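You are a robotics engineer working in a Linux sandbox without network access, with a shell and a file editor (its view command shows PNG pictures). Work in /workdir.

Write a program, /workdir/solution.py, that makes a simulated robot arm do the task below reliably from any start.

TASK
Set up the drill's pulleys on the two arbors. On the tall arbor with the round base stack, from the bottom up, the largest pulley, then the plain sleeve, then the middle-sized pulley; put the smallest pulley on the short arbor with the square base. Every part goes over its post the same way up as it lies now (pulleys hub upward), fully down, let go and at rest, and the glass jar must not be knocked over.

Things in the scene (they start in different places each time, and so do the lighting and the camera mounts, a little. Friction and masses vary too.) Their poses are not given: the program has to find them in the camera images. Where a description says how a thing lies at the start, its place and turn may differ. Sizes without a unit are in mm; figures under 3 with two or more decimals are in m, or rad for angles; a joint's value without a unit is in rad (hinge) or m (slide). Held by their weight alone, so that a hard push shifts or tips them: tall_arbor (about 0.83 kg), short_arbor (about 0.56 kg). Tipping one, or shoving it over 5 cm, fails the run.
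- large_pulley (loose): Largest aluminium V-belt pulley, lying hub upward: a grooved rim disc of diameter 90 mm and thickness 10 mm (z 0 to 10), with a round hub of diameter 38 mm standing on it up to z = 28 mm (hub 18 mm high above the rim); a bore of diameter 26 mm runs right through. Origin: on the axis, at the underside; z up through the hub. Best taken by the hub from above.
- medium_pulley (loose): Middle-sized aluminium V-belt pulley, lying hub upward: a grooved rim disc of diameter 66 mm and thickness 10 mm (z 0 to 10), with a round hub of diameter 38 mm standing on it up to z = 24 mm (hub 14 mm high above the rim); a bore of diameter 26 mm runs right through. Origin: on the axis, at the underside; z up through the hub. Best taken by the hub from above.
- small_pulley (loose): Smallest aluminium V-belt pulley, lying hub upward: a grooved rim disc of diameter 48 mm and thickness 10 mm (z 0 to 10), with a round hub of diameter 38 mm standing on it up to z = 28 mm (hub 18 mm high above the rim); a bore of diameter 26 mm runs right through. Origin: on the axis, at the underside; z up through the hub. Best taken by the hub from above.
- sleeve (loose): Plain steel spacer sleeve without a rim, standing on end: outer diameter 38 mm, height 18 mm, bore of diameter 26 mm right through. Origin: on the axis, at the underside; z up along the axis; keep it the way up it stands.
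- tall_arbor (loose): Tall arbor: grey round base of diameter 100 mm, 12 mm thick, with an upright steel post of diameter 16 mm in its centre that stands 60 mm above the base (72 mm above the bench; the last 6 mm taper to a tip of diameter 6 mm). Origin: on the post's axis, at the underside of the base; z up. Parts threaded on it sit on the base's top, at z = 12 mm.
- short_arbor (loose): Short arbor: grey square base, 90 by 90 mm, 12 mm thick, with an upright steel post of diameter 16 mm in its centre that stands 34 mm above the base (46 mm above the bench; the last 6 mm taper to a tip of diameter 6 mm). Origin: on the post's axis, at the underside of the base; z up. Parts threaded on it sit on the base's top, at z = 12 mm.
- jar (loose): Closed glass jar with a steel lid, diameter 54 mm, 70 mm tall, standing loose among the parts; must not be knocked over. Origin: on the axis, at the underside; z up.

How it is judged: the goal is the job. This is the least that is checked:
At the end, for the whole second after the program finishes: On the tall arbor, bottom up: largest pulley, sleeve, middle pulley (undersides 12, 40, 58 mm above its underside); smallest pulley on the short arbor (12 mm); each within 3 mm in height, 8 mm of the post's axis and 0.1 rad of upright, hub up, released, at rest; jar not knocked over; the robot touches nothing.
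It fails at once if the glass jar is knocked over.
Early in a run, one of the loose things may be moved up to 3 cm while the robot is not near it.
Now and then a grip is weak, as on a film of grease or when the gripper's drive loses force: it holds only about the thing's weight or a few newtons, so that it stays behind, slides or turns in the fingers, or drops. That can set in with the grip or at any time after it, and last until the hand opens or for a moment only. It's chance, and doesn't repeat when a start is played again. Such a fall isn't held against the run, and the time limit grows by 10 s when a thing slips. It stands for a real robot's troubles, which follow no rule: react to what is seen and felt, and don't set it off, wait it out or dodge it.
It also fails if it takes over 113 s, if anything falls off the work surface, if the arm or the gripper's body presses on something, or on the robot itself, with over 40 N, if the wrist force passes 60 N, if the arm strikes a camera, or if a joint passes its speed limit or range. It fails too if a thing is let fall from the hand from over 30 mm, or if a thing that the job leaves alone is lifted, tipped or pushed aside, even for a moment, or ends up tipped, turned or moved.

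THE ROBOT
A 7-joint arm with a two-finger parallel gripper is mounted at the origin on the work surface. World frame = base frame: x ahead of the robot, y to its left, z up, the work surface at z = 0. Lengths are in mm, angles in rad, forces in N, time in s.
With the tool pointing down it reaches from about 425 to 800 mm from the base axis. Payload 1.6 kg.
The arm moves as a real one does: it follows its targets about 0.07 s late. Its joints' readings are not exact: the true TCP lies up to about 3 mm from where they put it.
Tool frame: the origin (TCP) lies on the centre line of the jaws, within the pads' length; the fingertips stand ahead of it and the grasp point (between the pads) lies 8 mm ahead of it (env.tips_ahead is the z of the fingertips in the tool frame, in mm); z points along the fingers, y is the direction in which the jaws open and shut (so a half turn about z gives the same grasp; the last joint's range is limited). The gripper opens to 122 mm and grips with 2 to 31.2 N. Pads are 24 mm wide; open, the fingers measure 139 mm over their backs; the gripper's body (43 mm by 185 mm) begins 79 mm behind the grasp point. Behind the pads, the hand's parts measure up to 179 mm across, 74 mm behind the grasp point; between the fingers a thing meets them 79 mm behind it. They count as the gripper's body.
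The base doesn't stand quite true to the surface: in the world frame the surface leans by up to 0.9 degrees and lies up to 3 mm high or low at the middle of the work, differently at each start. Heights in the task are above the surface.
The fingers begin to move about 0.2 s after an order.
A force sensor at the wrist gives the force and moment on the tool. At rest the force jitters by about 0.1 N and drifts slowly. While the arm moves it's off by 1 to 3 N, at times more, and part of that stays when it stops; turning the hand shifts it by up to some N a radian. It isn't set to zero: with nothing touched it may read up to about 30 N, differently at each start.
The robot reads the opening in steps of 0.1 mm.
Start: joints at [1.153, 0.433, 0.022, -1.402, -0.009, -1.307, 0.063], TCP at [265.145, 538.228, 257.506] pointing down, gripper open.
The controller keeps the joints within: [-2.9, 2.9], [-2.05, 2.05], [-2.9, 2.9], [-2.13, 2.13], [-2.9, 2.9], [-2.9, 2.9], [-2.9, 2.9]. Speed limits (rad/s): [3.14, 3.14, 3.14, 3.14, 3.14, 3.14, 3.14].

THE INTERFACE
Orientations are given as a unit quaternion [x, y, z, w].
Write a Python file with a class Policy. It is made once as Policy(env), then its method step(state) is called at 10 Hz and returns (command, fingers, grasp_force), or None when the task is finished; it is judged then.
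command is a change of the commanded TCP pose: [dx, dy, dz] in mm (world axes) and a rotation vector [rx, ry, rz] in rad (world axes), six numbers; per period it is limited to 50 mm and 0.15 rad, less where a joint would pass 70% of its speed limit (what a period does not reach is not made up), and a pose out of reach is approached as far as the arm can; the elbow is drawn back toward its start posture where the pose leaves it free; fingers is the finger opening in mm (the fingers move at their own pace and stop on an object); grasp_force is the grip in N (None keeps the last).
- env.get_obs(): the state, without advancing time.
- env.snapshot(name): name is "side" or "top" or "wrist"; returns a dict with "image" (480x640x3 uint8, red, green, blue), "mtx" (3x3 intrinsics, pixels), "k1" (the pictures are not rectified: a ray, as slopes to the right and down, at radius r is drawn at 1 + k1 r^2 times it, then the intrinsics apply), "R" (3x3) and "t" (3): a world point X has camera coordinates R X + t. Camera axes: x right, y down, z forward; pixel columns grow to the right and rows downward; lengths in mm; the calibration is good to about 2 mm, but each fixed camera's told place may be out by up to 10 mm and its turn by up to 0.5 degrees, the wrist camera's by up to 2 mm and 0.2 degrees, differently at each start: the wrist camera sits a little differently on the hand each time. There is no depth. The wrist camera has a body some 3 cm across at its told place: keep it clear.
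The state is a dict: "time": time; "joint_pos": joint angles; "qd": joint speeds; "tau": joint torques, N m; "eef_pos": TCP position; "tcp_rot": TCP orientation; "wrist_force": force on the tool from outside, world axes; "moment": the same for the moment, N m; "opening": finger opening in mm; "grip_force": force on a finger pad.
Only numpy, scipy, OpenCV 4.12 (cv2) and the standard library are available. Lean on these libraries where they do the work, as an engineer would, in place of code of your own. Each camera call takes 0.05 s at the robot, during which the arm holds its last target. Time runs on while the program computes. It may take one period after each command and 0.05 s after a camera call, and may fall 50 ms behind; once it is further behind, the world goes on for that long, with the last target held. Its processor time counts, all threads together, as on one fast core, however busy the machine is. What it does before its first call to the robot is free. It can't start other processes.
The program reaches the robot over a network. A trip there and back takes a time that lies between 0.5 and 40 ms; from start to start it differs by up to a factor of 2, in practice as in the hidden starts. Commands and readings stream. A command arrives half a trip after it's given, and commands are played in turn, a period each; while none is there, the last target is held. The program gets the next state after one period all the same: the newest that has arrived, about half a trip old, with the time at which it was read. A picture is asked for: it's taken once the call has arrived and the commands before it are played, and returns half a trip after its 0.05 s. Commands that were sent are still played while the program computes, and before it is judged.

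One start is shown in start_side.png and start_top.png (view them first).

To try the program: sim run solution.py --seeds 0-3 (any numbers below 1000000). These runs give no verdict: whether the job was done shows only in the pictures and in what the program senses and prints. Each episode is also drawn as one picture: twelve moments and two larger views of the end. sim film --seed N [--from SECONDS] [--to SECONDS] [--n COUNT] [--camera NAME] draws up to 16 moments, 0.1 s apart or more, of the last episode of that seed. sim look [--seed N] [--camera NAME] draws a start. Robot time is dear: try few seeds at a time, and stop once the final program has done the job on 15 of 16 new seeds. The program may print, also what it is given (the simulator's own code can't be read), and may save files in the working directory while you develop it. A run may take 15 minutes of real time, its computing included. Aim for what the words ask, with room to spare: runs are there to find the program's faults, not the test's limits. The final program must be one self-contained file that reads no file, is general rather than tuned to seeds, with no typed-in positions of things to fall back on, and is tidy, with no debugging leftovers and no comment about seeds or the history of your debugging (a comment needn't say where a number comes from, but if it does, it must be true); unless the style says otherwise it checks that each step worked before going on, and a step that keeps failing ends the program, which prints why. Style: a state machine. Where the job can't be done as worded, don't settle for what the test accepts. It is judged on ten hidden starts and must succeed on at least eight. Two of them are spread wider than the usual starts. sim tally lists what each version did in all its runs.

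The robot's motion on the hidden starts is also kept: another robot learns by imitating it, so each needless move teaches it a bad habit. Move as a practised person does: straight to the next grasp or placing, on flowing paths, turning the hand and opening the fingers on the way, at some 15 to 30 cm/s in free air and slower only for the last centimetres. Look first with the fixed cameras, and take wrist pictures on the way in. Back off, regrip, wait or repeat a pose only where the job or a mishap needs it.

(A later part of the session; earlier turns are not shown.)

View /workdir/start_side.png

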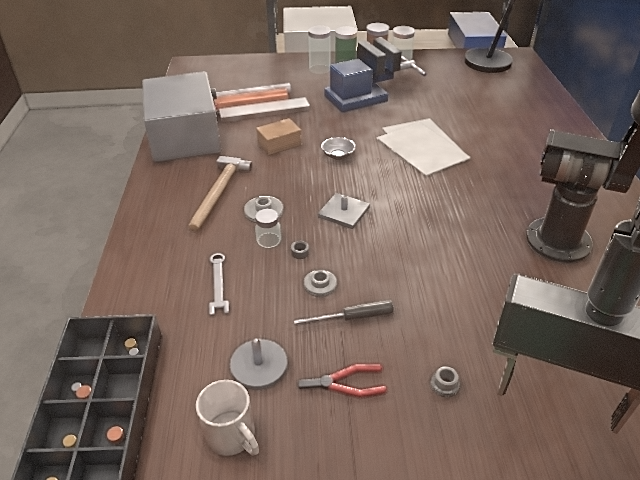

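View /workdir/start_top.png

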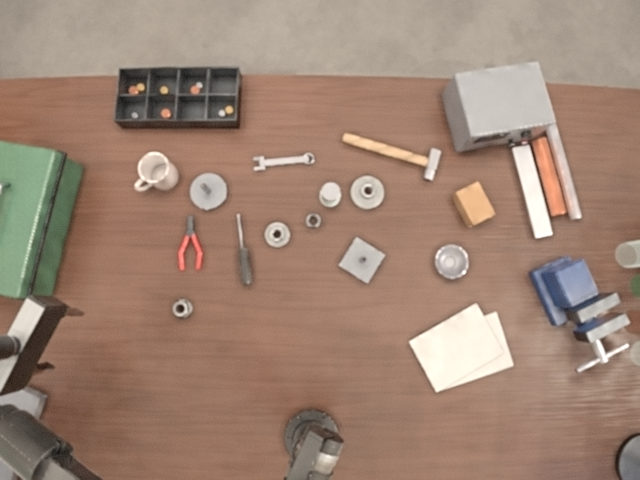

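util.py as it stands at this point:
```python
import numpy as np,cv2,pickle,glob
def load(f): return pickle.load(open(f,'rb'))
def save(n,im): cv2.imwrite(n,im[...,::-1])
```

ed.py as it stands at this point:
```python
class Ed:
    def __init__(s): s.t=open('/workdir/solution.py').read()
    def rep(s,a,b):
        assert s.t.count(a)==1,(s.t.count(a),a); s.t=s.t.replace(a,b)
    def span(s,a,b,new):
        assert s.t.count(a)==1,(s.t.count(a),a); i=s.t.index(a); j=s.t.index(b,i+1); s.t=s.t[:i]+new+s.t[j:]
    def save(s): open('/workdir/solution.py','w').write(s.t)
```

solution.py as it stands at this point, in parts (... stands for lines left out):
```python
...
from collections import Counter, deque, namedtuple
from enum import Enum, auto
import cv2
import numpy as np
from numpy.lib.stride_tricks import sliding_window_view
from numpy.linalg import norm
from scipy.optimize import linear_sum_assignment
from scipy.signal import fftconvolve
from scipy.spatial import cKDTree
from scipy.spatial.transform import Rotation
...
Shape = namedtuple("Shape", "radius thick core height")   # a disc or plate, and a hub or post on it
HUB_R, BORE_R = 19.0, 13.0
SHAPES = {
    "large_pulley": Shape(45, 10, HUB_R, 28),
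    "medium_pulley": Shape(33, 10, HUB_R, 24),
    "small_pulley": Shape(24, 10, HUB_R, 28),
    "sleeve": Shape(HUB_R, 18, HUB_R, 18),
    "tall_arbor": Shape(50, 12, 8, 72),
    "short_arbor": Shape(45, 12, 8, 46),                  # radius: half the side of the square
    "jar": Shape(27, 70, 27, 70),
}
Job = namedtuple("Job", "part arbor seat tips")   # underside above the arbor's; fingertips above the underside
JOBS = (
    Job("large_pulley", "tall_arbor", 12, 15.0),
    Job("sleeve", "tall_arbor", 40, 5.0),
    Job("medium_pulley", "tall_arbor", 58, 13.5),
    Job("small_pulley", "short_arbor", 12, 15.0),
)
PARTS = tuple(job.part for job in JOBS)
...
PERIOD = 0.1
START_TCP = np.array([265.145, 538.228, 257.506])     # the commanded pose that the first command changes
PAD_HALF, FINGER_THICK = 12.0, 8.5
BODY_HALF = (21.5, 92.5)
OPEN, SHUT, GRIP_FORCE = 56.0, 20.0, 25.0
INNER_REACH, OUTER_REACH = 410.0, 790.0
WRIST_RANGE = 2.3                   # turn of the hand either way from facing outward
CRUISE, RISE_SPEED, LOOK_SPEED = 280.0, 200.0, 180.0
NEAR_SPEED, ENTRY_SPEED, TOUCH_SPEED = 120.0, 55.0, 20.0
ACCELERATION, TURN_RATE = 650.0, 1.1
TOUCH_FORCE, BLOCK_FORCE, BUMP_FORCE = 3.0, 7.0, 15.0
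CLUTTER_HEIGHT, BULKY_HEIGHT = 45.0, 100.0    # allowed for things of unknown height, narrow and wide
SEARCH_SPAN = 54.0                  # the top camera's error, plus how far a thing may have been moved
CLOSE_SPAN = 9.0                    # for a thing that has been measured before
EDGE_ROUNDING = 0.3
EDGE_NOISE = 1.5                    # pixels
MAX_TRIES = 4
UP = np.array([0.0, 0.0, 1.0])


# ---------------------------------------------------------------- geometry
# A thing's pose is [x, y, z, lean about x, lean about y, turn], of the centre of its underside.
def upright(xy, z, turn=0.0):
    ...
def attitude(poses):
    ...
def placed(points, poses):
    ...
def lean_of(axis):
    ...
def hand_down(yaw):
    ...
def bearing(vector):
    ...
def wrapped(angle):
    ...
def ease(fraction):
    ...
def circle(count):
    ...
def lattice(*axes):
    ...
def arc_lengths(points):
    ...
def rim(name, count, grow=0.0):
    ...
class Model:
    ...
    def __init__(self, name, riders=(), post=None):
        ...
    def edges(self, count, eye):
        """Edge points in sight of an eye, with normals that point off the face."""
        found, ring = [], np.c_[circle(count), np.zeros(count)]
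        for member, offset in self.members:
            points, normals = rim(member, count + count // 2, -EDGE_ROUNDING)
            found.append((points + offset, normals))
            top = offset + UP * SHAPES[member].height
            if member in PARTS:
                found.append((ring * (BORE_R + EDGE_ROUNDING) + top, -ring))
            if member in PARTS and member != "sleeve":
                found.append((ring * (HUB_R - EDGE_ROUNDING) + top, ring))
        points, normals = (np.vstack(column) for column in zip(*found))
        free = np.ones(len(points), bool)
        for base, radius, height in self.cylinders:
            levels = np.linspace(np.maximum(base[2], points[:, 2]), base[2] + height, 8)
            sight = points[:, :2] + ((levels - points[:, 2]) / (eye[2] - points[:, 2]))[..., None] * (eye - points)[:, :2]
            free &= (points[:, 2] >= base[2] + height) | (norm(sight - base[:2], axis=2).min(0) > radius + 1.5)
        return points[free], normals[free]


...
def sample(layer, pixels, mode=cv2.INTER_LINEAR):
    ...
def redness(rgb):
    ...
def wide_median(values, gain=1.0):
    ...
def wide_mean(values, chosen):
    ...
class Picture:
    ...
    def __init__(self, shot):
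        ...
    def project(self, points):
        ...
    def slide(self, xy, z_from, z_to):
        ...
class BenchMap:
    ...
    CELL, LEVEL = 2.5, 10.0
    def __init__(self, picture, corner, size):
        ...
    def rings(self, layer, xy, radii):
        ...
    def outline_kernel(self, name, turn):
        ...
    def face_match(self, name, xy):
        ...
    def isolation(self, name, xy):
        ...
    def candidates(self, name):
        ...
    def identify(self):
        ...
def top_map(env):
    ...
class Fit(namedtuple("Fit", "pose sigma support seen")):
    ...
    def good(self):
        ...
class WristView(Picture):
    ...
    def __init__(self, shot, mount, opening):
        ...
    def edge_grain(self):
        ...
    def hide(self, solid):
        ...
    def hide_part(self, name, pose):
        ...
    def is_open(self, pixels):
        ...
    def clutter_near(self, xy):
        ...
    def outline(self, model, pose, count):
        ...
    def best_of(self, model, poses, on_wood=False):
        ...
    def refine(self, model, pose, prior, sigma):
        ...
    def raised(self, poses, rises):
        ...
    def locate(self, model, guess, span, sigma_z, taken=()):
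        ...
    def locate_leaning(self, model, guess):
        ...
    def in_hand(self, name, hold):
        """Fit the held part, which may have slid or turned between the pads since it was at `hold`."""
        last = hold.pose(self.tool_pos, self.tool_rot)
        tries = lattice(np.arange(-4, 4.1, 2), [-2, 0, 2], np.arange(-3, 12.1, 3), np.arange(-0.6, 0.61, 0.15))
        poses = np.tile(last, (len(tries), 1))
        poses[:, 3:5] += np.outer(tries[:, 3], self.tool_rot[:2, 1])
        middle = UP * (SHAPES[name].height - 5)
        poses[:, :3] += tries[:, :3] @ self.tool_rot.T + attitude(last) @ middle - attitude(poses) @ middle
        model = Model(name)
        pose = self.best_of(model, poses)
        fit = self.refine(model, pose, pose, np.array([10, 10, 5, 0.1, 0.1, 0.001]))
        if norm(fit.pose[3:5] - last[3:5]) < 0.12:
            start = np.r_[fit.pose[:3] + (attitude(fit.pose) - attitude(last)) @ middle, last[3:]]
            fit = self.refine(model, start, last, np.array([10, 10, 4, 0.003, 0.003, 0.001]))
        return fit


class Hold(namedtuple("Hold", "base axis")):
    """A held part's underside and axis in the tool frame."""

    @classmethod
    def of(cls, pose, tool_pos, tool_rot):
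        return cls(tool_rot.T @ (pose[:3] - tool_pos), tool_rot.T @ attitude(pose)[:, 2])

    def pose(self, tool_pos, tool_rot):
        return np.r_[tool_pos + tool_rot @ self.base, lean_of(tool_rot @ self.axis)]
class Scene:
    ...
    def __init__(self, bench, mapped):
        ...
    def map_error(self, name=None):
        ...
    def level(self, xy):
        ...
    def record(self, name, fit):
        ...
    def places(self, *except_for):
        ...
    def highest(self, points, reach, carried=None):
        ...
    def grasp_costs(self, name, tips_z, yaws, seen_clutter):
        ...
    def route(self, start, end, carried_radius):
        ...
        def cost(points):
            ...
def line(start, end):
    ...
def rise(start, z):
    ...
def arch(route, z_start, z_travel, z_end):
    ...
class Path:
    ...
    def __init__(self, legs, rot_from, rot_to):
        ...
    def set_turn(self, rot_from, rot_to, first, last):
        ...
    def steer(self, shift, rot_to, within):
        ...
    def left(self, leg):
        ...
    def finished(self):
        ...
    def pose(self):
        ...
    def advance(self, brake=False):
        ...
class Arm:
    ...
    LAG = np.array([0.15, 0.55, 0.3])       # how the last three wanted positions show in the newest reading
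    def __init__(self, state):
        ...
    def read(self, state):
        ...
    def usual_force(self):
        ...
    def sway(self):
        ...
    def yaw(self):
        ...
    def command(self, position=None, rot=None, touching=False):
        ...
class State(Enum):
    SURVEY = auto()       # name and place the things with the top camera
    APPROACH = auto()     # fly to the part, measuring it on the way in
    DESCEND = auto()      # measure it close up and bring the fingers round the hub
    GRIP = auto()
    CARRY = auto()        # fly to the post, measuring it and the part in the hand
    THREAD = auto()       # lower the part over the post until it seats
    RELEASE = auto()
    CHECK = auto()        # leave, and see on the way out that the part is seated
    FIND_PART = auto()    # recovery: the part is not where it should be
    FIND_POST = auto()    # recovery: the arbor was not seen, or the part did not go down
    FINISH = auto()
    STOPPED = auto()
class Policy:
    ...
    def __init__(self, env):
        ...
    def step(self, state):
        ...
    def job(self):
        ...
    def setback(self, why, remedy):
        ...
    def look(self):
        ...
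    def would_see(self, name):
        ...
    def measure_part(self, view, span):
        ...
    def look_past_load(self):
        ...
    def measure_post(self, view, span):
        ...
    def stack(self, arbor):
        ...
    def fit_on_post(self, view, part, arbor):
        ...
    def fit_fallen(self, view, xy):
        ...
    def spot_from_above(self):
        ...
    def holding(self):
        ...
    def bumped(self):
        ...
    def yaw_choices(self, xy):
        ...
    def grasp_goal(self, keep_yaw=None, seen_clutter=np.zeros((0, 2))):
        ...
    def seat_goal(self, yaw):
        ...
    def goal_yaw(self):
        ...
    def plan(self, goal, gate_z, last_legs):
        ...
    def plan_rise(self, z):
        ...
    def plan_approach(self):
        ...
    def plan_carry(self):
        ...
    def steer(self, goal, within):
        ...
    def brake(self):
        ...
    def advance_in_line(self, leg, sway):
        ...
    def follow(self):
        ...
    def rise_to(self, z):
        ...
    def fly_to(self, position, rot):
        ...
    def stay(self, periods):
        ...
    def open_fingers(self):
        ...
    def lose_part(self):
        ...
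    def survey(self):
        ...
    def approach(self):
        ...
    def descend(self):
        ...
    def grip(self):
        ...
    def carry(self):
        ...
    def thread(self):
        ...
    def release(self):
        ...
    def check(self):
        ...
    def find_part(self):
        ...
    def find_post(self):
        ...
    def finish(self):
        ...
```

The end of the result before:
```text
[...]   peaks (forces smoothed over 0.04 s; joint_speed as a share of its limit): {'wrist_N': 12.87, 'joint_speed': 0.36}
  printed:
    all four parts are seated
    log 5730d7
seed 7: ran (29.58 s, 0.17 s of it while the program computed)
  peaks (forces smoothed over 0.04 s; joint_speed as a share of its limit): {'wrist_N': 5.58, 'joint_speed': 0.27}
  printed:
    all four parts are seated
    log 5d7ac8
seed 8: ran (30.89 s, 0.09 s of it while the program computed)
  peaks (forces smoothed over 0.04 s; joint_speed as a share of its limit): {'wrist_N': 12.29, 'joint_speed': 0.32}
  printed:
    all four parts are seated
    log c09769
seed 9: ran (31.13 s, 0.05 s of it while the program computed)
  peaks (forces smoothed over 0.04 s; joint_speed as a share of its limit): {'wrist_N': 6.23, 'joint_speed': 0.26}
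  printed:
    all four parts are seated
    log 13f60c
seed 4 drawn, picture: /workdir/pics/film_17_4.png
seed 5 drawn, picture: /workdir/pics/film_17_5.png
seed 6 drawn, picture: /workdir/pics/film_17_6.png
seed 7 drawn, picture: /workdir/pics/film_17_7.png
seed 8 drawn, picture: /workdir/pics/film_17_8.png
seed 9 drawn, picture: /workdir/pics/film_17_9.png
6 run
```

```bash
cd /workdir; python3 ana.py 8c7dc7 | head -18; cat > stats.py <<'E'
import sys,os
from util import *
from solution import *
from collections import defaultdict
np.set_printoptions(precision=2,suppress=True,linewidth=200)
S=defaultdict(list)
for fn in ([f'data/r{h}.pkl' for h in sys.argv[1:]] or glob.glob('data/r*.pkl')):
  if '23e874' in fn: continue
  d=load(fn);L=d['log'];prev={}
  for f in d['fits']:
    n,sh,t,st,op=d['pics'][f['k']];r=Fit(*f['r']);nm=f['name'];S['support',st,f['fn'],nm].append(r.support)
    if f['fn']=='in_hand':
      if ('h',nm) not in prev: S['hand dz',nm].append(f['a'][0][0][2]-Hold.of(r.pose,*f['tool']).base[2]);prev['h',nm]=1
      continue
    if st=='CHECK': S['check dz',nm].append(r.pose[2]-f['a'][0][2]);S['check dxy',nm].append(norm((r.pose-f['a'][0])[:2]))
    if st=='DESCEND' and nm in prev:
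      p0,e0=prev[nm];e1=Picture(sh).eye;S['desc-appr dz',nm].append(r.pose[2]-p0[2])
    prev[nm]=(r.pose,Picture(sh).eye)
  k=0;m=np.array([l[0]['eef_pos'] for l in L]);F=np.array([l[0]['wrist_force'] for l in L])
  for i in range(1,len(L)):
    if L[i][1]!=L[i-1][1]:
      if L[i][1]=='RELEASE' and k<4: S['touch',PARTS[k]].append(m[i,2]-L[i-1][4][2]);k+=1
      if L[i][1]=='CARRY' and L[i-1][1]=='GRIP':
        S['grip err xy',].append(norm((m[i]-L[i-1][4])[:2]));S['grip err z',].append((m[i]-L[i-1][4])[2]);S['grip F',].append(L[i][0]['grip_force'])
        S['lift sway',].append(max(norm((m[j]-m[i])[:2]) for j in range(i,i+8) if m[j,2]<m[i,2]+15))
for k in sorted(S): v=np.array(S[k]);print(k,len(v),'mean %.2f sd %.2f min %.2f max %.2f'%(v.mean(),v.std(),v.min(),v.max()))
E
python3 stats.py
```

View /workdir/m.png

View /workdir/pics/film_17_4.png

```text
  2.2 APPROACH  locate   large_pulley  [598.4 166.4   1.7] [-0.  0.] [0.2 0.4 0.7] sup 0.99 seen 1.00 dt 0.024 d [8.4 3.9 1.7]
  2.9 DESCEND   locate   large_pulley  [598.9 165.3   1.8] [-0.  0.] [0.3 0.2 0.6] sup 0.95 seen 0.91 dt 0.012 d [ 0.5 -1.1  0.2]
  5.5 CARRY     in_hand  large_pulley  [619.7 -68.2 107.5] [ 0.  -0.2] [0.3 0.2 0.5] sup 0.88 seen 0.69 dt 0.020 [ 0.2  0.5 34.8] was [-0.1  0.  33.5]
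  5.5 CARRY     locate   tall_arbor    [ 628.  -126.7    1.3] [-0.  0.] [0.3 1.2 2.2] sup 1.00 seen 0.48 dt 0.020 d [ 2.  -3.1  0.2]
  5.9 THREAD    in_hand  large_pulley  [ 629.8 -112.2   96.7] [ 0.  -0.3] [0.2 0.2 0.5] sup 0.86 seen 0.69 dt 0.024 [ 0.3  0.5 34.9] was [ 0.2  0.5 34.8]
  5.9 THREAD    locate   tall_arbor    [ 627.8 -127.2    1.3] [-0.  0.] [0.3 0.6 1.2] sup 1.00 seen 0.30 dt 0.008 d [-0.2 -0.4  0. ]
  8.3 CHECK     locate   large_pulley  [ 627.9 -131.9   14.2] [ 0. -0.] [0.3 0.3 0.6] sup 0.76 seen 0.79 dt 0.016 d [ 0.1 -4.7  0.9]
  9.5 APPROACH  locate   sleeve        [ 445.8 -255.4    3.4] [-0.  0.] [0.9 0.7 1.8] sup 1.00 seen 1.00 dt 0.020 d [ 1.4 -2.7  2.6]
 10.0 DESCEND   locate   sleeve        [ 444.7 -255.7    3. ] [-0.  0.] [0.5 0.3 1.2] sup 0.87 seen 1.00 dt 0.012 d [-1.  -0.3 -0.4]
 12.7 THREAD    in_hand  sleeve        [ 614.  -141.9   93.7] [-2.7  7.5] [1.8 1.2 2.1] sup 0.80 seen 0.71 dt 0.024 [-2.1  0.9 29.1] was [ 2.1  0.  24.9]
 12.7 THREAD    locate   tall_arbor    [ 627.6 -127.6    0.9] [-0. -0.] [0.2 0.2 0.7] sup 0.93 seen 0.85 dt 0.020 d [-0.2 -0.4 -0.3]
 13.1 THREAD    in_hand  sleeve        [ 621.4 -132.7   89.7] [-2.6  8.1] [0.6 0.4 1.2] sup 0.83 seen 0.70 dt 0.016 [-1.9  0.6 28.6] was [-2.1  0.9 29.1]
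 13.1 THREAD    locate   tall_arbor    [ 627.7 -127.5    1. ] [-0. -0.] [0.2 0.2 0.7] sup 0.93 seen 0.77 dt 0.012 d [0.2 0.1 0. ]
 15.2 CHECK     locate   sleeve        [ 630.  -127.    39.6] [ 0. -0.] [0.4 0.3 1.2] sup 0.79 seen 1.00 dt 0.016 d [ 2.3  0.5 -1.4]
 16.3 APPROACH  locate   medium_pulley [ 412.6 -108.5    3.9] [-0.  0.] [0.7 0.4 1.5] sup 0.96 seen 0.54 dt 0.024 d [-0.3 -1.7  1.6]
 16.7 DESCEND   locate   medium_pulley [ 412.3 -107.7    4.9] [-0.  0.] [0.3 0.3 0.9] sup 0.89 seen 0.95 dt 0.008 d [-0.3  0.7  1. ]
 19.8 THREAD    in_hand  medium_pulley [ 624.3 -133.4   92.8] [0. 0.] [0.4 0.4 0.9] sup 0.75 seen 0.65 dt 0.020 [-0.2  0.6 35. ] was [-0.2  0.  33.4]
 19.8 THREAD    locate   tall_arbor    [ 627.8 -127.6    0.8] [-0. -0.] [0.2 0.2 0.9] sup 0.94 seen 0.36 dt 0.012 d [ 0.1 -0.1 -0.2]
('check dxy', 'large_pulley') 9 mean 2.10 sd 1.01 min 1.20 max 4.70
('check dxy', 'medium_pulley') 9 mean 2.17 sd 0.58 min 1.27 max 3.19
('check dxy', 'sleeve') 9 mean 2.22 sd 0.92 min 1.11 max 4.29
('check dxy', 'small_pulley') 9 mean 1.81 sd 0.42 min 1.06 max 2.40
('check dz', 'large_pulley') 9 mean 0.41 sd 1.01 min -1.41 max 1.88
('check dz', 'medium_pulley') 9 mean -0.53 sd 1.05 min -2.41 max 0.94
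('check dz', 'sleeve') 9 mean -0.94 sd 1.14 min -2.84 max 0.98
('check dz', 'small_pulley') 9 mean -3.08 sd 0.63 min -3.85 max -1.74
('desc-appr dz', 'large_pulley') 9 mean -0.38 sd 0.46 min -1.28 max 0.20
('desc-appr dz', 'medium_pulley') 9 mean -0.23 sd 0.85 min -1.22 max 1.27
('desc-appr dz', 'sleeve') 9 mean -0.19 sd 0.65 min -1.12 max 1.00
('desc-appr dz', 'small_pulley') 9 mean -1.38 sd 0.54 min -2.21 max -0.33
('grip F',) 36 mean 25.00 sd 0.00 min 24.99 max 25.01
('grip err xy',) 36 mean 1.00 sd 0.62 min 0.07 max 2.72
('grip err z',) 36 mean 0.25 sd 0.74 min -1.77 max 0.99
('hand dz', 'large_pulley') 9 mean -0.92 sd 0.40 min -1.40 max -0.08
('hand dz', 'medium_pulley') 9 mean -1.96 sd 0.76 min -3.28 max -0.75
('hand dz', 'sleeve') 9 mean -1.47 sd 1.29 min -4.18 max 0.15
('hand dz', 'small_pulley') 9 mean -2.61 sd 1.27 min -5.03 max -0.92
('lift sway',) 36 mean 6.47 sd 1.45 min 3.35 max 9.44
('support', 'APPROACH', 'locate', 'large_pulley') 9 mean 0.93 sd 0.04 min 0.87 max 1.00
('support', 'APPROACH', 'locate', 'medium_pulley') 9 mean 0.88 sd 0.05 min 0.81 max 0.96
('support', 'APPROACH', 'locate', 'sleeve') 9 mean 0.98 sd 0.04 min 0.90 max 1.00
('support', 'APPROACH', 'locate', 'small_pulley') 9 mean 0.82 sd 0.05 min 0.71 max 0.87
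('support', 'CARRY', 'in_hand', 'large_pulley') 9 mean 0.82 sd 0.07 min 0.67 max 0.91
('support', 'CARRY', 'in_hand', 'small_pulley') 9 mean 0.86 sd 0.07 min 0.73 max 0.95
('support', 'CARRY', 'locate', 'short_arbor') 9 mean 1.00 sd 0.00 min 1.00 max 1.00
('support', 'CARRY', 'locate', 'tall_arbor') 9 mean 1.00 sd 0.01 min 0.97 max 1.00
('support', 'CHECK', 'locate', 'large_pulley') 9 mean 0.86 sd 0.04 min 0.76 max 0.91
('support', 'CHECK', 'locate', 'medium_pulley') 9 mean 0.83 sd 0.08 min 0.69 max 0.93
('support', 'CHECK', 'locate', 'sleeve') 9 mean 0.85 sd 0.07 min 0.72 max 0.94
('support', 'CHECK', 'locate', 'small_pulley') 9 mean 0.84 sd 0.04 min 0.76 max 0.89
('support', 'DESCEND', 'locate', 'large_pulley') 9 mean 0.89 sd 0.04 min 0.84 max 0.97
('support', 'DESCEND', 'locate', 'medium_pulley') 9 mean 0.89 sd 0.05 min 0.80 max 0.97
('support', 'DESCEND', 'locate', 'sleeve') 9 mean 0.96 sd 0.04 min 0.87 max 1.00
('support', 'DESCEND', 'locate', 'small_pulley') 9 mean 0.84 sd 0.05 min 0.69 max 0.89
('support', 'THREAD', 'in_hand', 'large_pulley') 9 mean 0.81 sd 0.07 min 0.72 max 0.94
('support', 'THREAD', 'in_hand', 'medium_pulley') 9 mean 0.82 sd 0.09 min 0.63 max 0.96
('support', 'THREAD', 'in_hand', 'sleeve') 10 mean 0.85 sd 0.06 min 0.77 max 0.96
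('support', 'THREAD', 'in_hand', 'small_pulley') 9 mean 0.82 sd 0.08 min 0.68 max 0.95
('support', 'THREAD', 'locate', 'short_arbor') 9 mean 0.98 sd 0.04 min 0.87 max 1.00
('support', 'THREAD', 'locate', 'tall_arbor') 28 mean 0.93 sd 0.07 min 0.71 max 1.00
('touch', 'large_pulley') 9 mean -0.51 sd 1.09 min -2.12 max 1.41
('touch', 'medium_pulley') 9 mean -1.45 sd 1.35 min -3.45 max 0.97
('touch', 'sleeve') 9 mean -0.77 sd 1.25 min -2.08 max 1.29
('touch', 'small_pulley') 9 mean -3.04 sd 1.19 min -4.40 max -0.72
```

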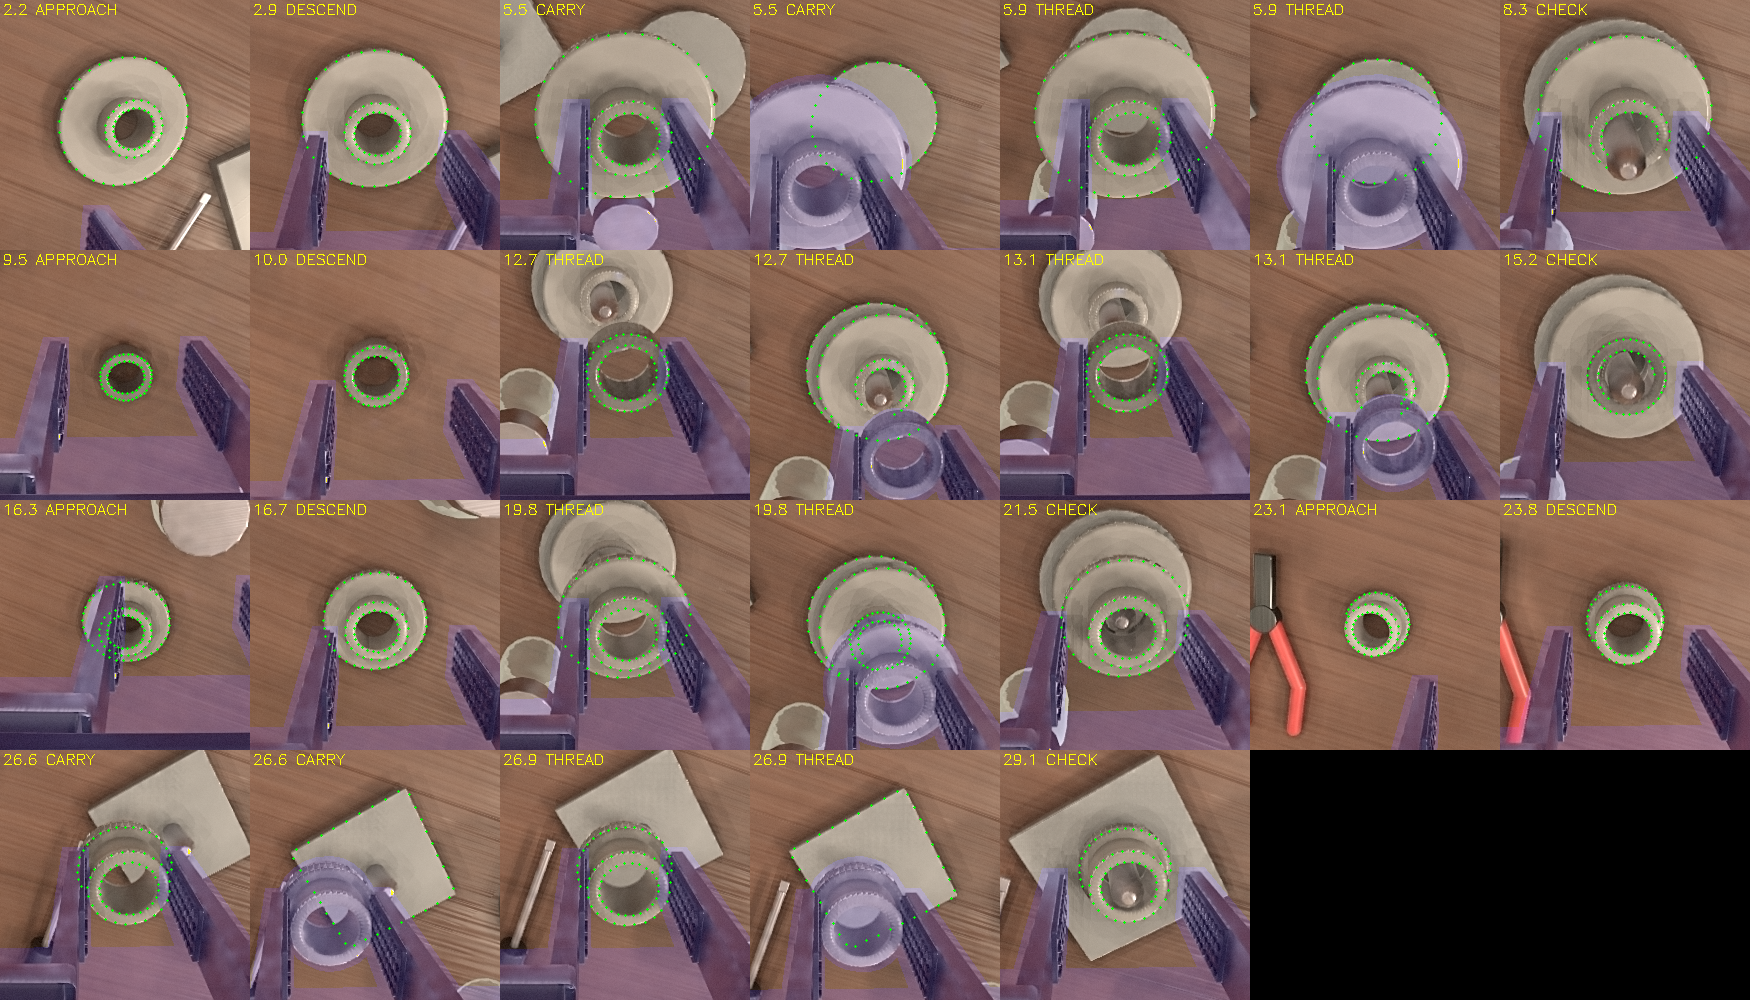

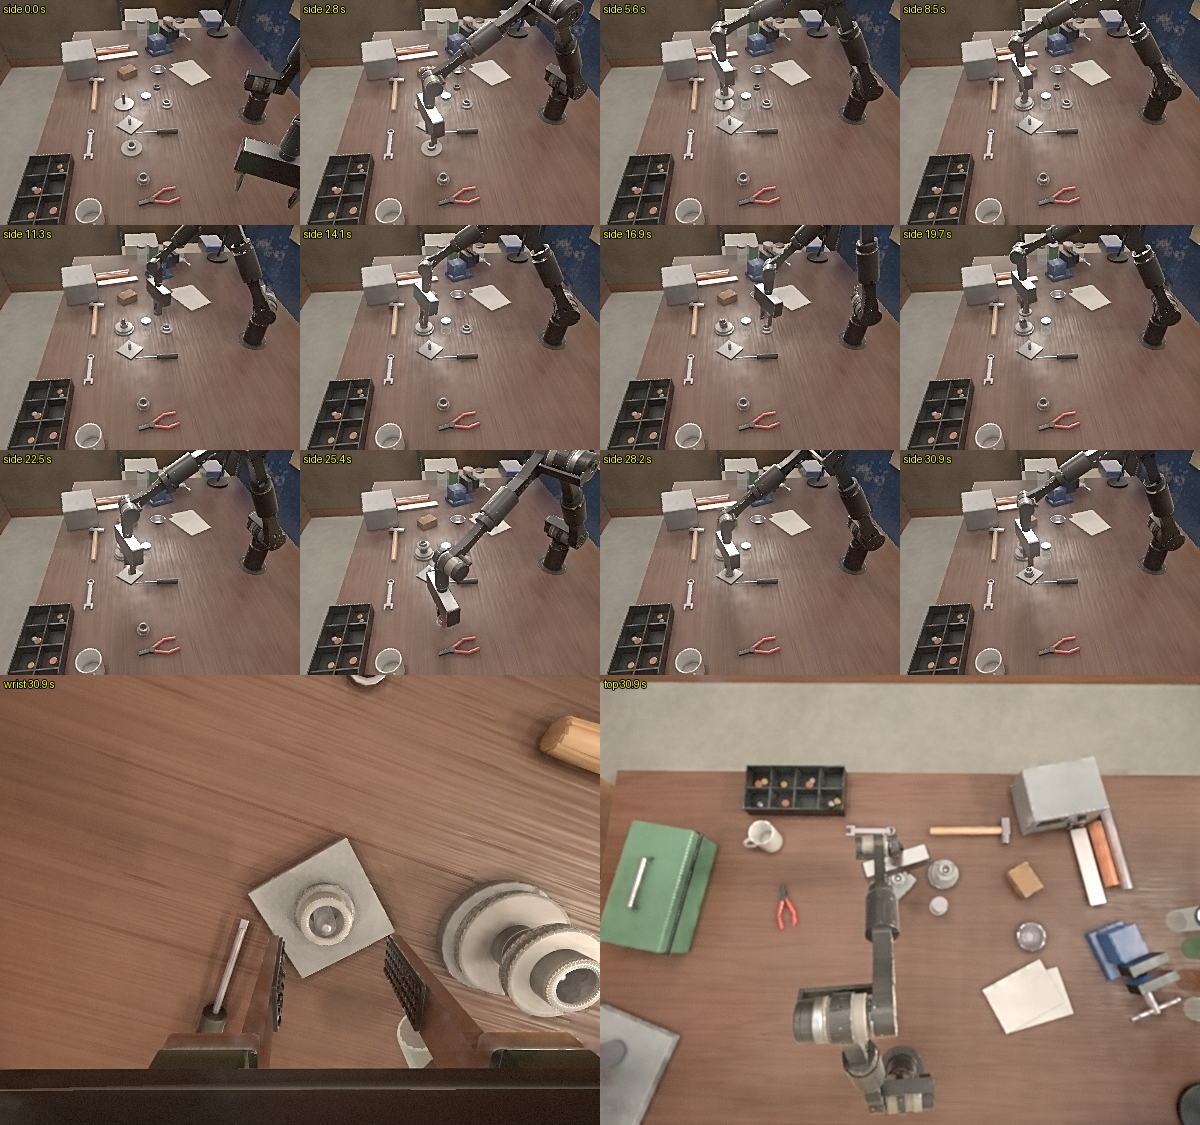

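```bash
cd /workdir; cat > lift.py <<'E'
import sys
from util import *
np.set_printoptions(precision=1,suppress=True,linewidth=200)
A={'CARRY':[],'CHECK':[]};E=[]
for h in sys.argv[1:]:
  L=load(f'data/r{h}.pkl')['log'];m=np.array([l[0]['eef_pos'] for l in L]);w=np.array([l[2] for l in L])
  pred=w.copy();pred[3:]=.15*w[:-3]+.55*w[1:-2]+.3*w[2:-1]
  for i in range(1,len(L)-9):
    r=m[i,:2]/np.hypot(*m[i,:2]);B=np.array([[*r,0],[-r[1],r[0],0],[0,0,1]])
    if (L[i-1][1],L[i][1]) in(('GRIP','CARRY'),('RELEASE','CHECK')): A[L[i][1]].append(np.c_[(m[i:i+9]-pred[i:i+9])@B.T,m[i:i+9,2]-m[i,2],(m[i:i+9]-m[i])@B[0]])
    if L[i][1]=='RELEASE' and L[i-1][1]=='THREAD': E.append((m[i]-L[i-1][4])@B.T)
for k in A: print(k,len(A[k]),'rows: err r,t,z; rise; r moved');print(np.mean(A[k],0).T);print(np.std(A[k],0).T)
print('place err',np.mean(E,0),np.std(E,0))
E
python3 lift.py 8c7dc7 94acc4 5730d7 5d7ac8 c09769 13f60c
cat > calib.py <<'E'
from util import *
import solution as S
from solution import *
from collections import defaultdict
np.set_printoptions(precision=2,suppress=True,linewidth=200)
# radial misfit of each circle (mm, + = larger than the nominal), split by side facing the camera
R=defaultdict(list);ims=[]
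for fn in glob.glob('data/r*.pkl'):
  if '23e874' in fn: continue
  d=load(fn)
  for f in d['fits']:
    n,sh,t,st,op=d['pics'][f['k']];r=Fit(*f['r']);nm=f['name']
    if st=='DESCEND' or (st=='THREAD' and f['fn']=='in_hand'):
      if fn.endswith(('8c7dc7.pkl','5730d7.pkl')) and len(ims)<16:
        v=WristView(sh,d['mount'],op);im=cv2.resize(sh['image'],None,fx=3,fy=3,interpolation=2)
        for q in v.outline(Model(nm),r.pose,16)[1]: cv2.circle(im,tuple(np.round(q*3+1).astype(int)),2,(0,255,0),-1)
        u=(v.project(r.pose[:3]+[0,0,15])*3).astype(int);ims.append(im[u[1]-240:u[1]+240,u[0]-240:u[0]+240])
save('m.png',np.vstack([np.hstack(ims[i:i+4]) for i in range(0,16,4)]))
E
python3 calib.py
```

View /workdir/m.png

```text
CARRY 24 rows: err r,t,z; rise; r moved
[[ 0.5  0.4 -1.3 -5.7 -3.3 -0.6 -0.3  0.3  0.8]
 [-0.5 -0.5 -0.4 -0.4 -0.6 -0.7 -1.1 -1.5 -1.5]
 [ 0.2 -0.8 -4.2 -5.7 -3.3 -0.7  0.4  0.6  1.1]
 [ 0.   0.   0.7  7.5 23.9 44.8 64.4 79.5 90.5]
 [ 0.  -0.1 -1.8 -6.1 -3.7 -0.8 -0.2  0.5  1. ]]
[[ 0.5  0.6  1.2  1.   1.2  1.1  1.1  2.   2. ]
 [ 1.   0.9  0.8  0.8  0.9  2.   3.5  3.8  3.4]
 [ 0.7  0.7  0.8  2.2  2.   1.3  1.1  1.1  1.5]
 [ 0.   0.   0.5  2.3  2.1  1.7  3.5  6.   7. ]
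 [ 0.   0.3  1.3  1.2  1.3  2.1  5.4 10.6 18.7]]
CHECK 18 rows: err r,t,z; rise; r moved
[[ 1.3  0.5 -1.5 -3.1  0.7  0.1  2.4  2.1  2.1]
 [-0.7 -0.8 -0.9 -1.  -0.9 -0.8 -0.5 -0.  -0.2]
 [-0.8 -1.6 -4.4 -4.7 -0.1  1.   2.4  2.8  3.2]
 [ 0.   0.2  1.5  9.1 24.5 35.8 44.5 49.9 53.5]
 [ 0.  -0.8 -2.8 -4.4 -0.8 -2.  -1.2 -4.2 -8.2]]
[[ 0.9  0.8  0.9  0.8  0.9  1.1  1.5  1.8  1.6]
 [ 0.9  0.7  0.7  0.6  1.3  2.4  3.2  2.9  4.9]
 [ 0.7  0.6  1.1  2.   0.8  0.9  1.2  1.4  1.3]
 [ 0.   0.4  0.9  2.   3.5  8.  11.8 14.6 16.9]
 [ 0.   0.7  0.5  1.2  1.1  2.4  6.9 14.4 25. ]]
place err [ 1.6 -0.7 -1.2] [0.5 1.1 1.4]
```

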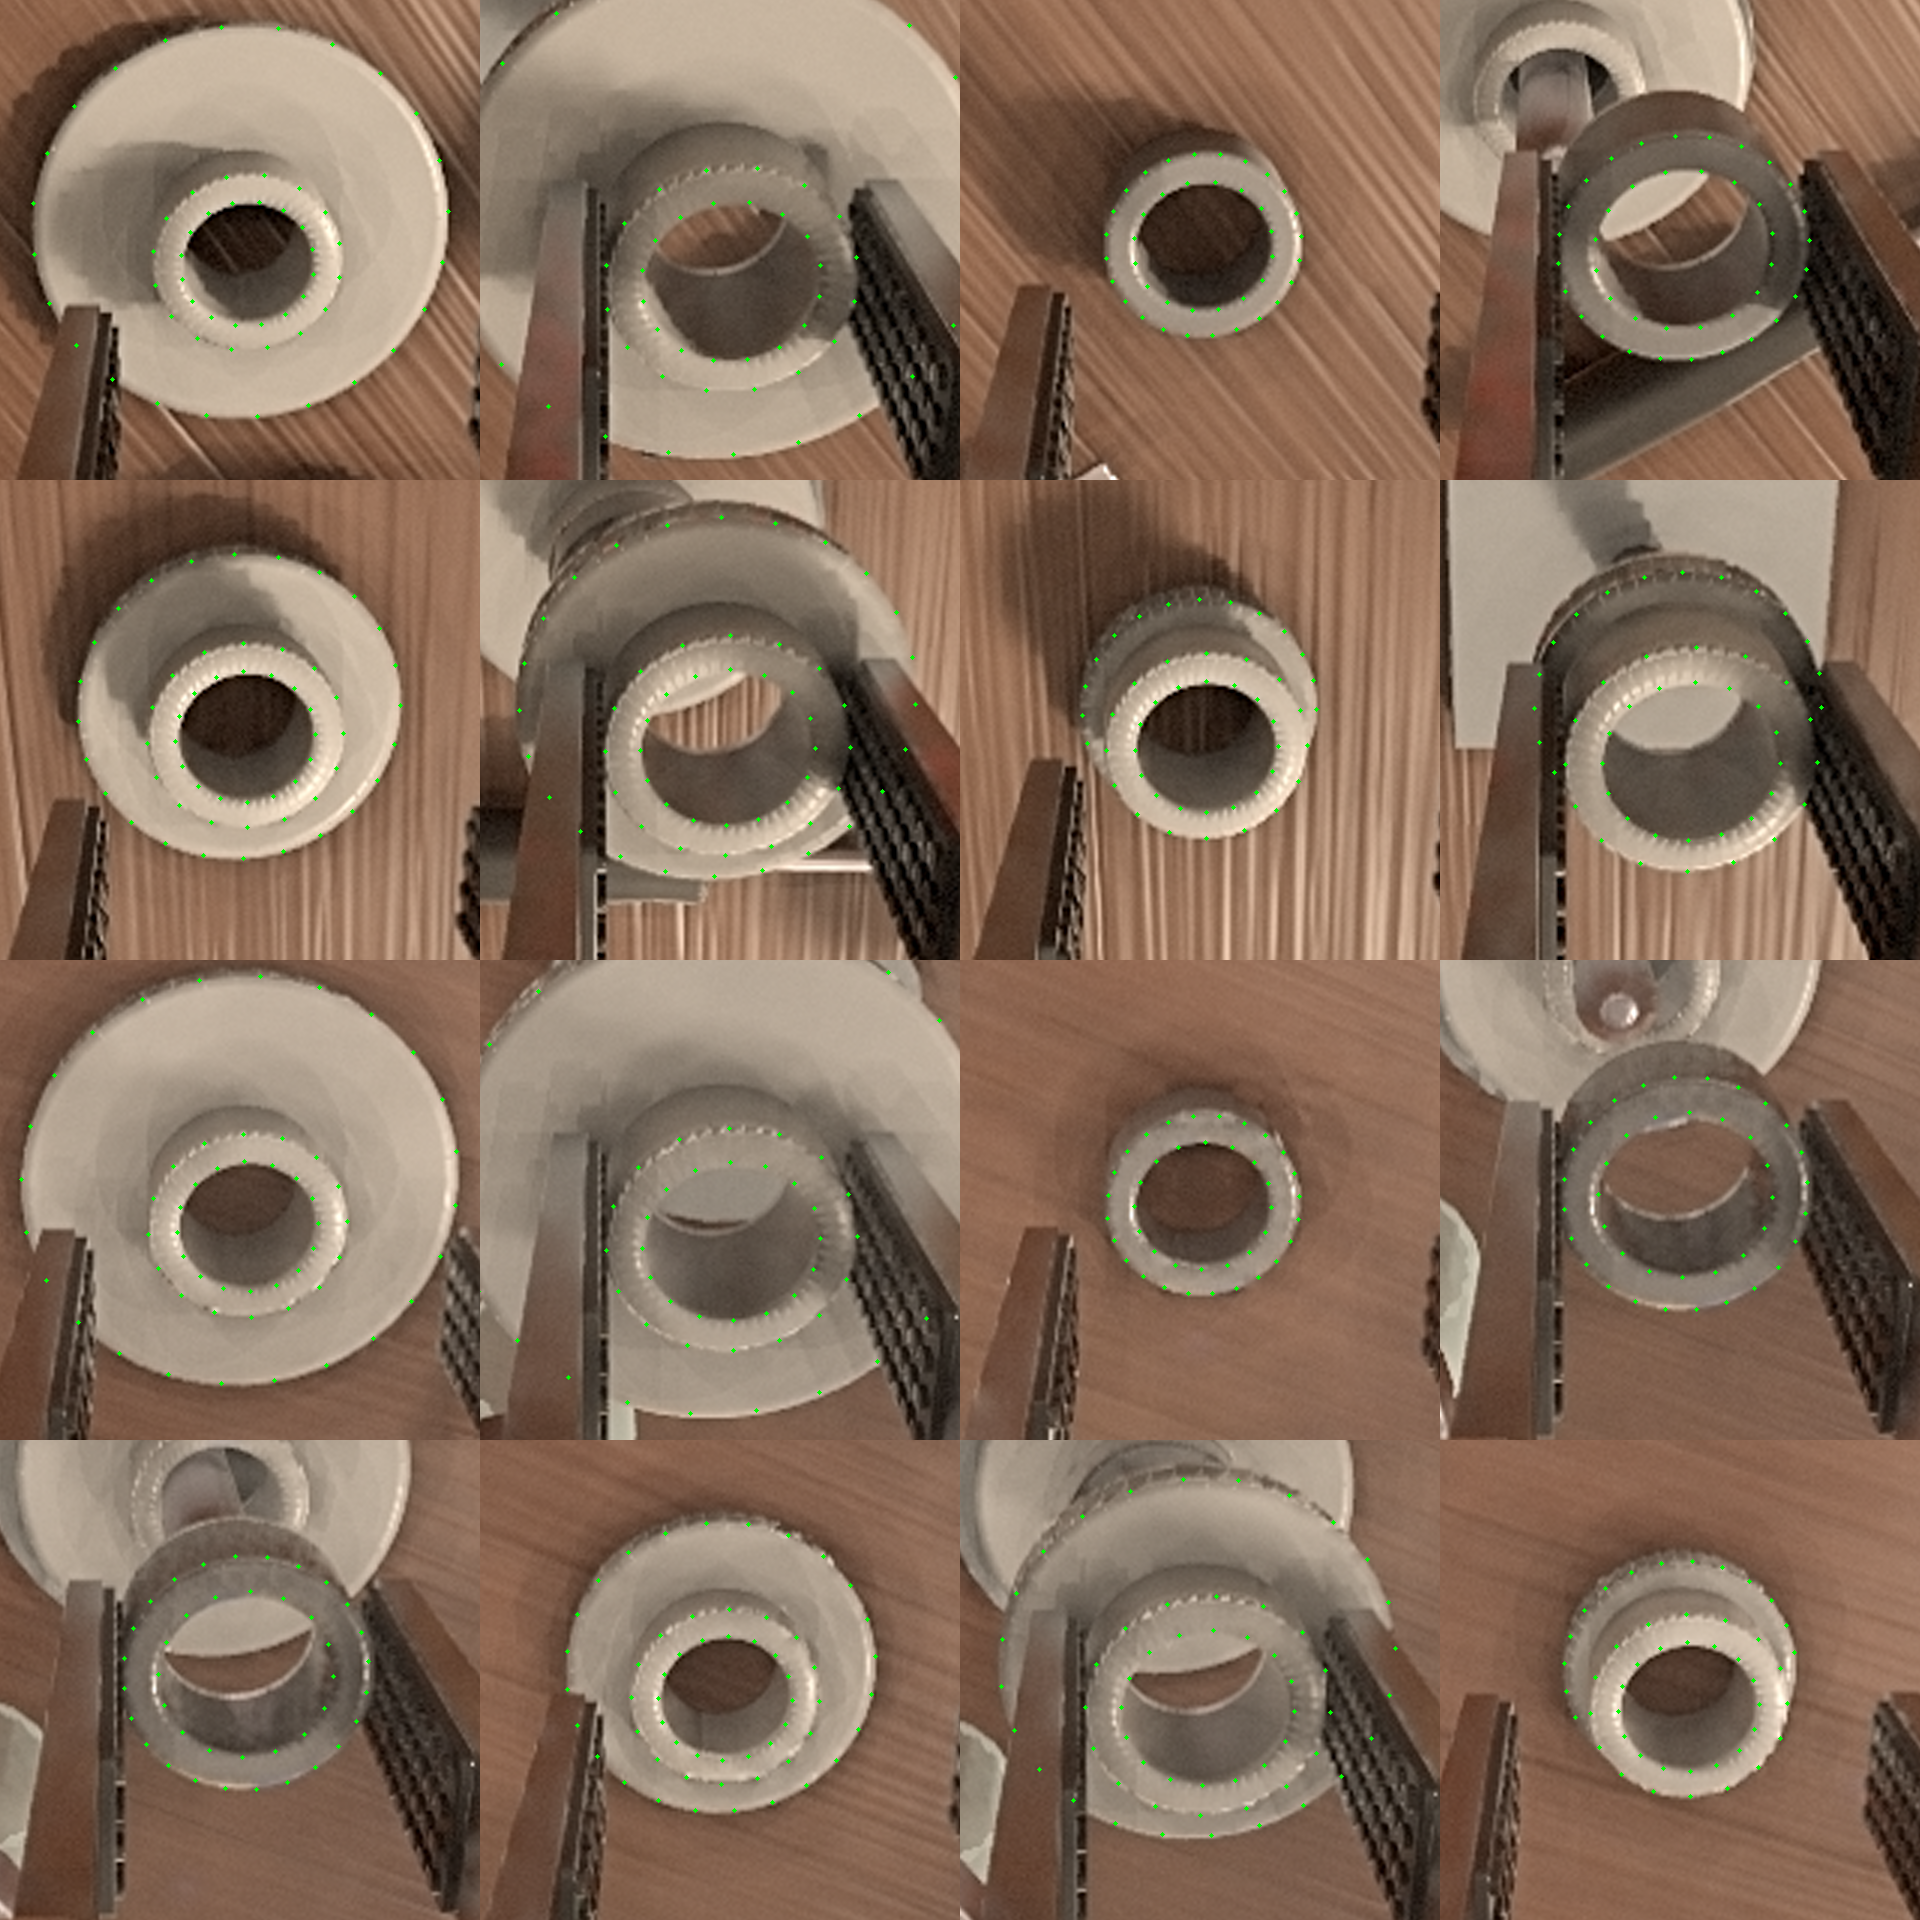

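```bash
cd /workdir; python3 - <<'E'
from ed import Ed
e=Ed()
e.rep('EDGE_ROUNDING = 0.3\n','EDGE_INSET = {"plate": 0.3, "disc": 0.3, "part": 0.3, "bore": 0.3}    # how far into its face an edge is seen\n')
e.rep('''            points, normals = rim(member, count + count // 2, -EDGE_ROUNDING)''','''            kind = {"short_arbor": "plate", "tall_arbor": "disc"}.get(member, "part")
            points, normals = rim(member, count + count // 2, -EDGE_INSET[kind])''')
e.rep('BORE_R + EDGE_ROUNDING','BORE_R + EDGE_INSET["bore"]');e.rep('HUB_R - EDGE_ROUNDING','HUB_R - EDGE_INSET["part"]')
e.span('        model = Model(name)\n        pose = self.best_of(model, poses)','\n\nclass Hold','''        model, firm = Model(name), np.array([10, 10, 4, 0.003, 0.003, 0.001])
        slid = self.refine(model, self.best_of(model, poses[abs(tries[:, 3]) < 0.01]), last, firm)
        if slid.support > 0.8:
            return slid
        pose = self.best_of(model, poses)
        turned = self.refine(model, pose, pose, np.array([10, 10, 5, 0.1, 0.1, 0.001]))
        is_turned = norm(turned.pose[3:5] - last[3:5]) > 0.15 and turned.support > slid.support + 0.1
        return turned if is_turned else slid
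''')
e.save()
E
cat > replay.py <<'E'
import sys
from util import *
import solution as S
from solution import *
from collections import defaultdict
from multiprocessing import Pool
def one(a):
  fn,par=a;S.EDGE_INSET.update(par);d=load(fn);o=defaultdict(list);cur={};old={};eye={};bench={}
  for f in d['fits']:
    n,sh,t,st,op=d['pics'][f['k']];r=Fit(*f['r']);nm=f['name'];v=WristView(sh,d['mount'],op);v.hidden=np.unpackbits(f['hidden']).reshape(480,640)
    if f['fn']=='in_hand':
      if ('h',nm) in cur: continue
      cur['h',nm]=1;h=Hold(*f['a'][0]);g=v.in_hand(nm,h);o['hand',nm].append(h.base[2]-(cur[nm][2]-old[nm][2])-Hold.of(g.pose,*f['tool']).base[2]);o['sup hand',nm].append(g.support);o['tilt',nm].append(norm(g.pose[3:5]));continue
    M=Model(nm);M.__dict__.update(f['model'])
    if len(M.members)>1: continue
    g=v.locate(M,upright(r.pose,r.pose[2],r.pose[5]),3,5);o['sup',nm].append(g.support)
    if st=='CHECK':
      j=JOBS[PARTS.index(nm)];o['check',nm].append(g.pose[2]-cur[j.arbor][2]-j.seat);continue
    if nm in cur:
      r0,r1=[(e-p[:3]-[0,0,15]) for e,p in((eye[nm],cur[nm]),(v.eye,g.pose))];r0=r0[:2]/r0[2];r1=r1[:2]/r1[2]
      gap=cur[nm][:2]+r0*(g.pose[2]-cur[nm][2])-g.pose[:2]
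      if norm(r1-r0)>.18: o['size-tri',nm].append(-gap@(r1-r0)/norm(r1-r0)**2)
    cur[nm]=g.pose;old[nm]=r.pose;eye[nm]=v.eye;bench[nm]=g.pose[:3]
  return o,bench
fs=[f for f in glob.glob('data/r*.pkl') if '23e874' not in f]
for par in eval(sys.argv[1]):
  res=Pool(4).map(one,[(f,dict(zip(['plate','disc','part','bore'],par))) for f in fs]);T=defaultdict(list)
  names=list(SHAPES)[:6];A=[];b=[]
  for k,(o,B) in enumerate(res):
    for key in o: T[key]+=o[key]
    for nm,p in B.items():
      row=np.zeros(3*len(res)+6);row[3*k:3*k+3]=1,p[0]/100,p[1]/100;row[-6+names.index(nm)]=1;A.append(row);b.append(p[2])
  x=np.linalg.lstsq(np.array(A)[:,[*range(3*len(res)),*range(-5,0)]],b,rcond=None)[0];print(par,'plane offsets vs large',dict(zip(names[1:],x[-5:].round(1).tolist())))
  for kind in ('hand','check','size-tri','sup','sup hand','tilt'): print('  %-9s'%kind,' | '.join('%s %.2f±%.2f'%(n[:5],np.mean(T[kind,n]),np.std(T[kind,n]))+(' min %.2f'%min(T[kind,n]) if 'sup' in kind else '') for n in names if T[kind,n]))
E
python3 replay.py "[(.3,.3,.3,.3),(.1,.3,.3,-.2),(.1,.4,.4,-.3),(0,.3,.2,-.4)]"
```

```text
(0.3, 0.3, 0.3, 0.3) plane offsets vs large {'medium_pulley': -0.4, 'small_pulley': -2.8, 'sleeve': -0.4, 'tall_arbor': -1.2, 'short_arbor': -0.6}
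  hand      large -0.84±0.44 | mediu -1.31±0.73 | small -1.79±1.29 | sleev -1.00±0.91
  check     large 1.14±0.92 | mediu -0.30±0.94 | small -3.94±0.83 | sleev -0.49±1.75
  size-tri  large 0.75±1.65 | mediu 1.15±2.10 | small -0.17±1.66 | sleev 2.96±1.54 | tall_ 0.77±1.13 | short 1.67±0.62
  sup       large 0.89±0.05 min 0.77 | mediu 0.87±0.07 min 0.69 | small 0.84±0.04 min 0.73 | sleev 0.93±0.08 min 0.65 | tall_ 0.99±0.02 min 0.91 | short 0.98±0.06 min 0.74
  sup hand  large 0.83±0.06 min 0.69 | mediu 0.81±0.07 min 0.66 | small 0.85±0.07 min 0.69 | sleev 0.87±0.05 min 0.81
  tilt      large 0.00±0.00 | mediu 0.00±0.00 | small 0.00±0.00 | sleev 0.00±0.00
(0.1, 0.3, 0.3, -0.2) plane offsets vs large {'medium_pulley': -0.4, 'small_pulley': -2.3, 'sleeve': 0.4, 'tall_arbor': -1.3, 'short_arbor': -1.7}
  hand      large -0.51±0.27 | mediu -0.39±0.59 | small -0.38±0.84 | sleev 0.33±0.53
  check     large 1.17±0.94 | mediu 0.62±0.82 | small -0.97±0.77 | sleev 1.59±1.76
  size-tri  large 0.74±1.70 | mediu 0.78±2.49 | small 0.06±1.49 | sleev 3.31±1.37 | tall_ 0.77±1.13 | short 1.20±1.13
  sup       large 0.92±0.07 min 0.75 | mediu 0.91±0.05 min 0.77 | small 0.85±0.04 min 0.73 | sleev 0.91±0.11 min 0.67 | tall_ 0.99±0.02 min 0.91 | short 0.99±0.03 min 0.87
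  sup hand  large 0.84±0.05 min 0.78 | mediu 0.82±0.05 min 0.75 | small 0.81±0.03 min 0.75 | sleev 0.90±0.05 min 0.81
  tilt      large 0.00±0.00 | mediu 0.00±0.00 | small 0.00±0.00 | sleev 0.00±0.00
(0.1, 0.4, 0.4, -0.3) plane offsets vs large {'medium_pulley': -0.3, 'small_pulley': -1.8, 'sleeve': 0.8, 'tall_arbor': -1.6, 'short_arbor': -2.2}
  hand      large -0.68±0.27 | mediu -0.46±0.53 | small -0.65±0.84 | sleev 0.09±0.56
  check     large 1.33±0.84 | mediu 1.18±0.76 | small -0.13±0.79 | sleev 2.11±1.73
  size-tri  large 1.31±1.72 | mediu 1.58±2.50 | small 0.80±1.55 | sleev 4.33±1.35 | tall_ 1.13±1.08 | short 1.20±1.13
  sup       large 0.92±0.07 min 0.74 | mediu 0.92±0.05 min 0.80 | small 0.84±0.05 min 0.63 | sleev 0.91±0.11 min 0.60 | tall_ 0.99±0.02 min 0.91 | short 0.99±0.03 min 0.87
  sup hand  large 0.85±0.05 min 0.78 | mediu 0.83±0.04 min 0.75 | small 0.81±0.02 min 0.76 | sleev 0.90±0.05 min 0.80
  tilt      large 0.00±0.00 | mediu 0.00±0.00 | small 0.00±0.00 | sleev 0.00±0.00
(0, 0.3, 0.2, -0.4) plane offsets vs large {'medium_pulley': -0.5, 'small_pulley': -1.8, 'sleeve': 0.7, 'tall_arbor': -1.1, 'short_arbor': -1.9}
  hand      large -0.57±0.34 | mediu -0.02±0.53 | small -0.30±0.92 | sleev 0.64±0.69
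  check     large 0.76±0.96 | mediu 0.71±0.93 | small -0.63±0.84 | sleev 1.53±1.97
  size-tri  large 0.46±1.74 | mediu 0.62±2.35 | small 0.01±1.75 | sleev 3.34±1.38 | tall_ 0.77±1.13 | short 0.29±0.58
  sup       large 0.91±0.07 min 0.76 | mediu 0.91±0.05 min 0.81 | small 0.84±0.05 min 0.69 | sleev 0.89±0.14 min 0.53 | tall_ 0.99±0.02 min 0.91 | short 0.98±0.06 min 0.74
  sup hand  large 0.83±0.05 min 0.77 | mediu 0.81±0.05 min 0.70 | small 0.82±0.05 min 0.74 | sleev 0.86±0.06 min 0.77
  tilt      large 0.00±0.00 | mediu 0.00±0.00 | small 0.00±0.00 | sleev 0.00±0.00
```

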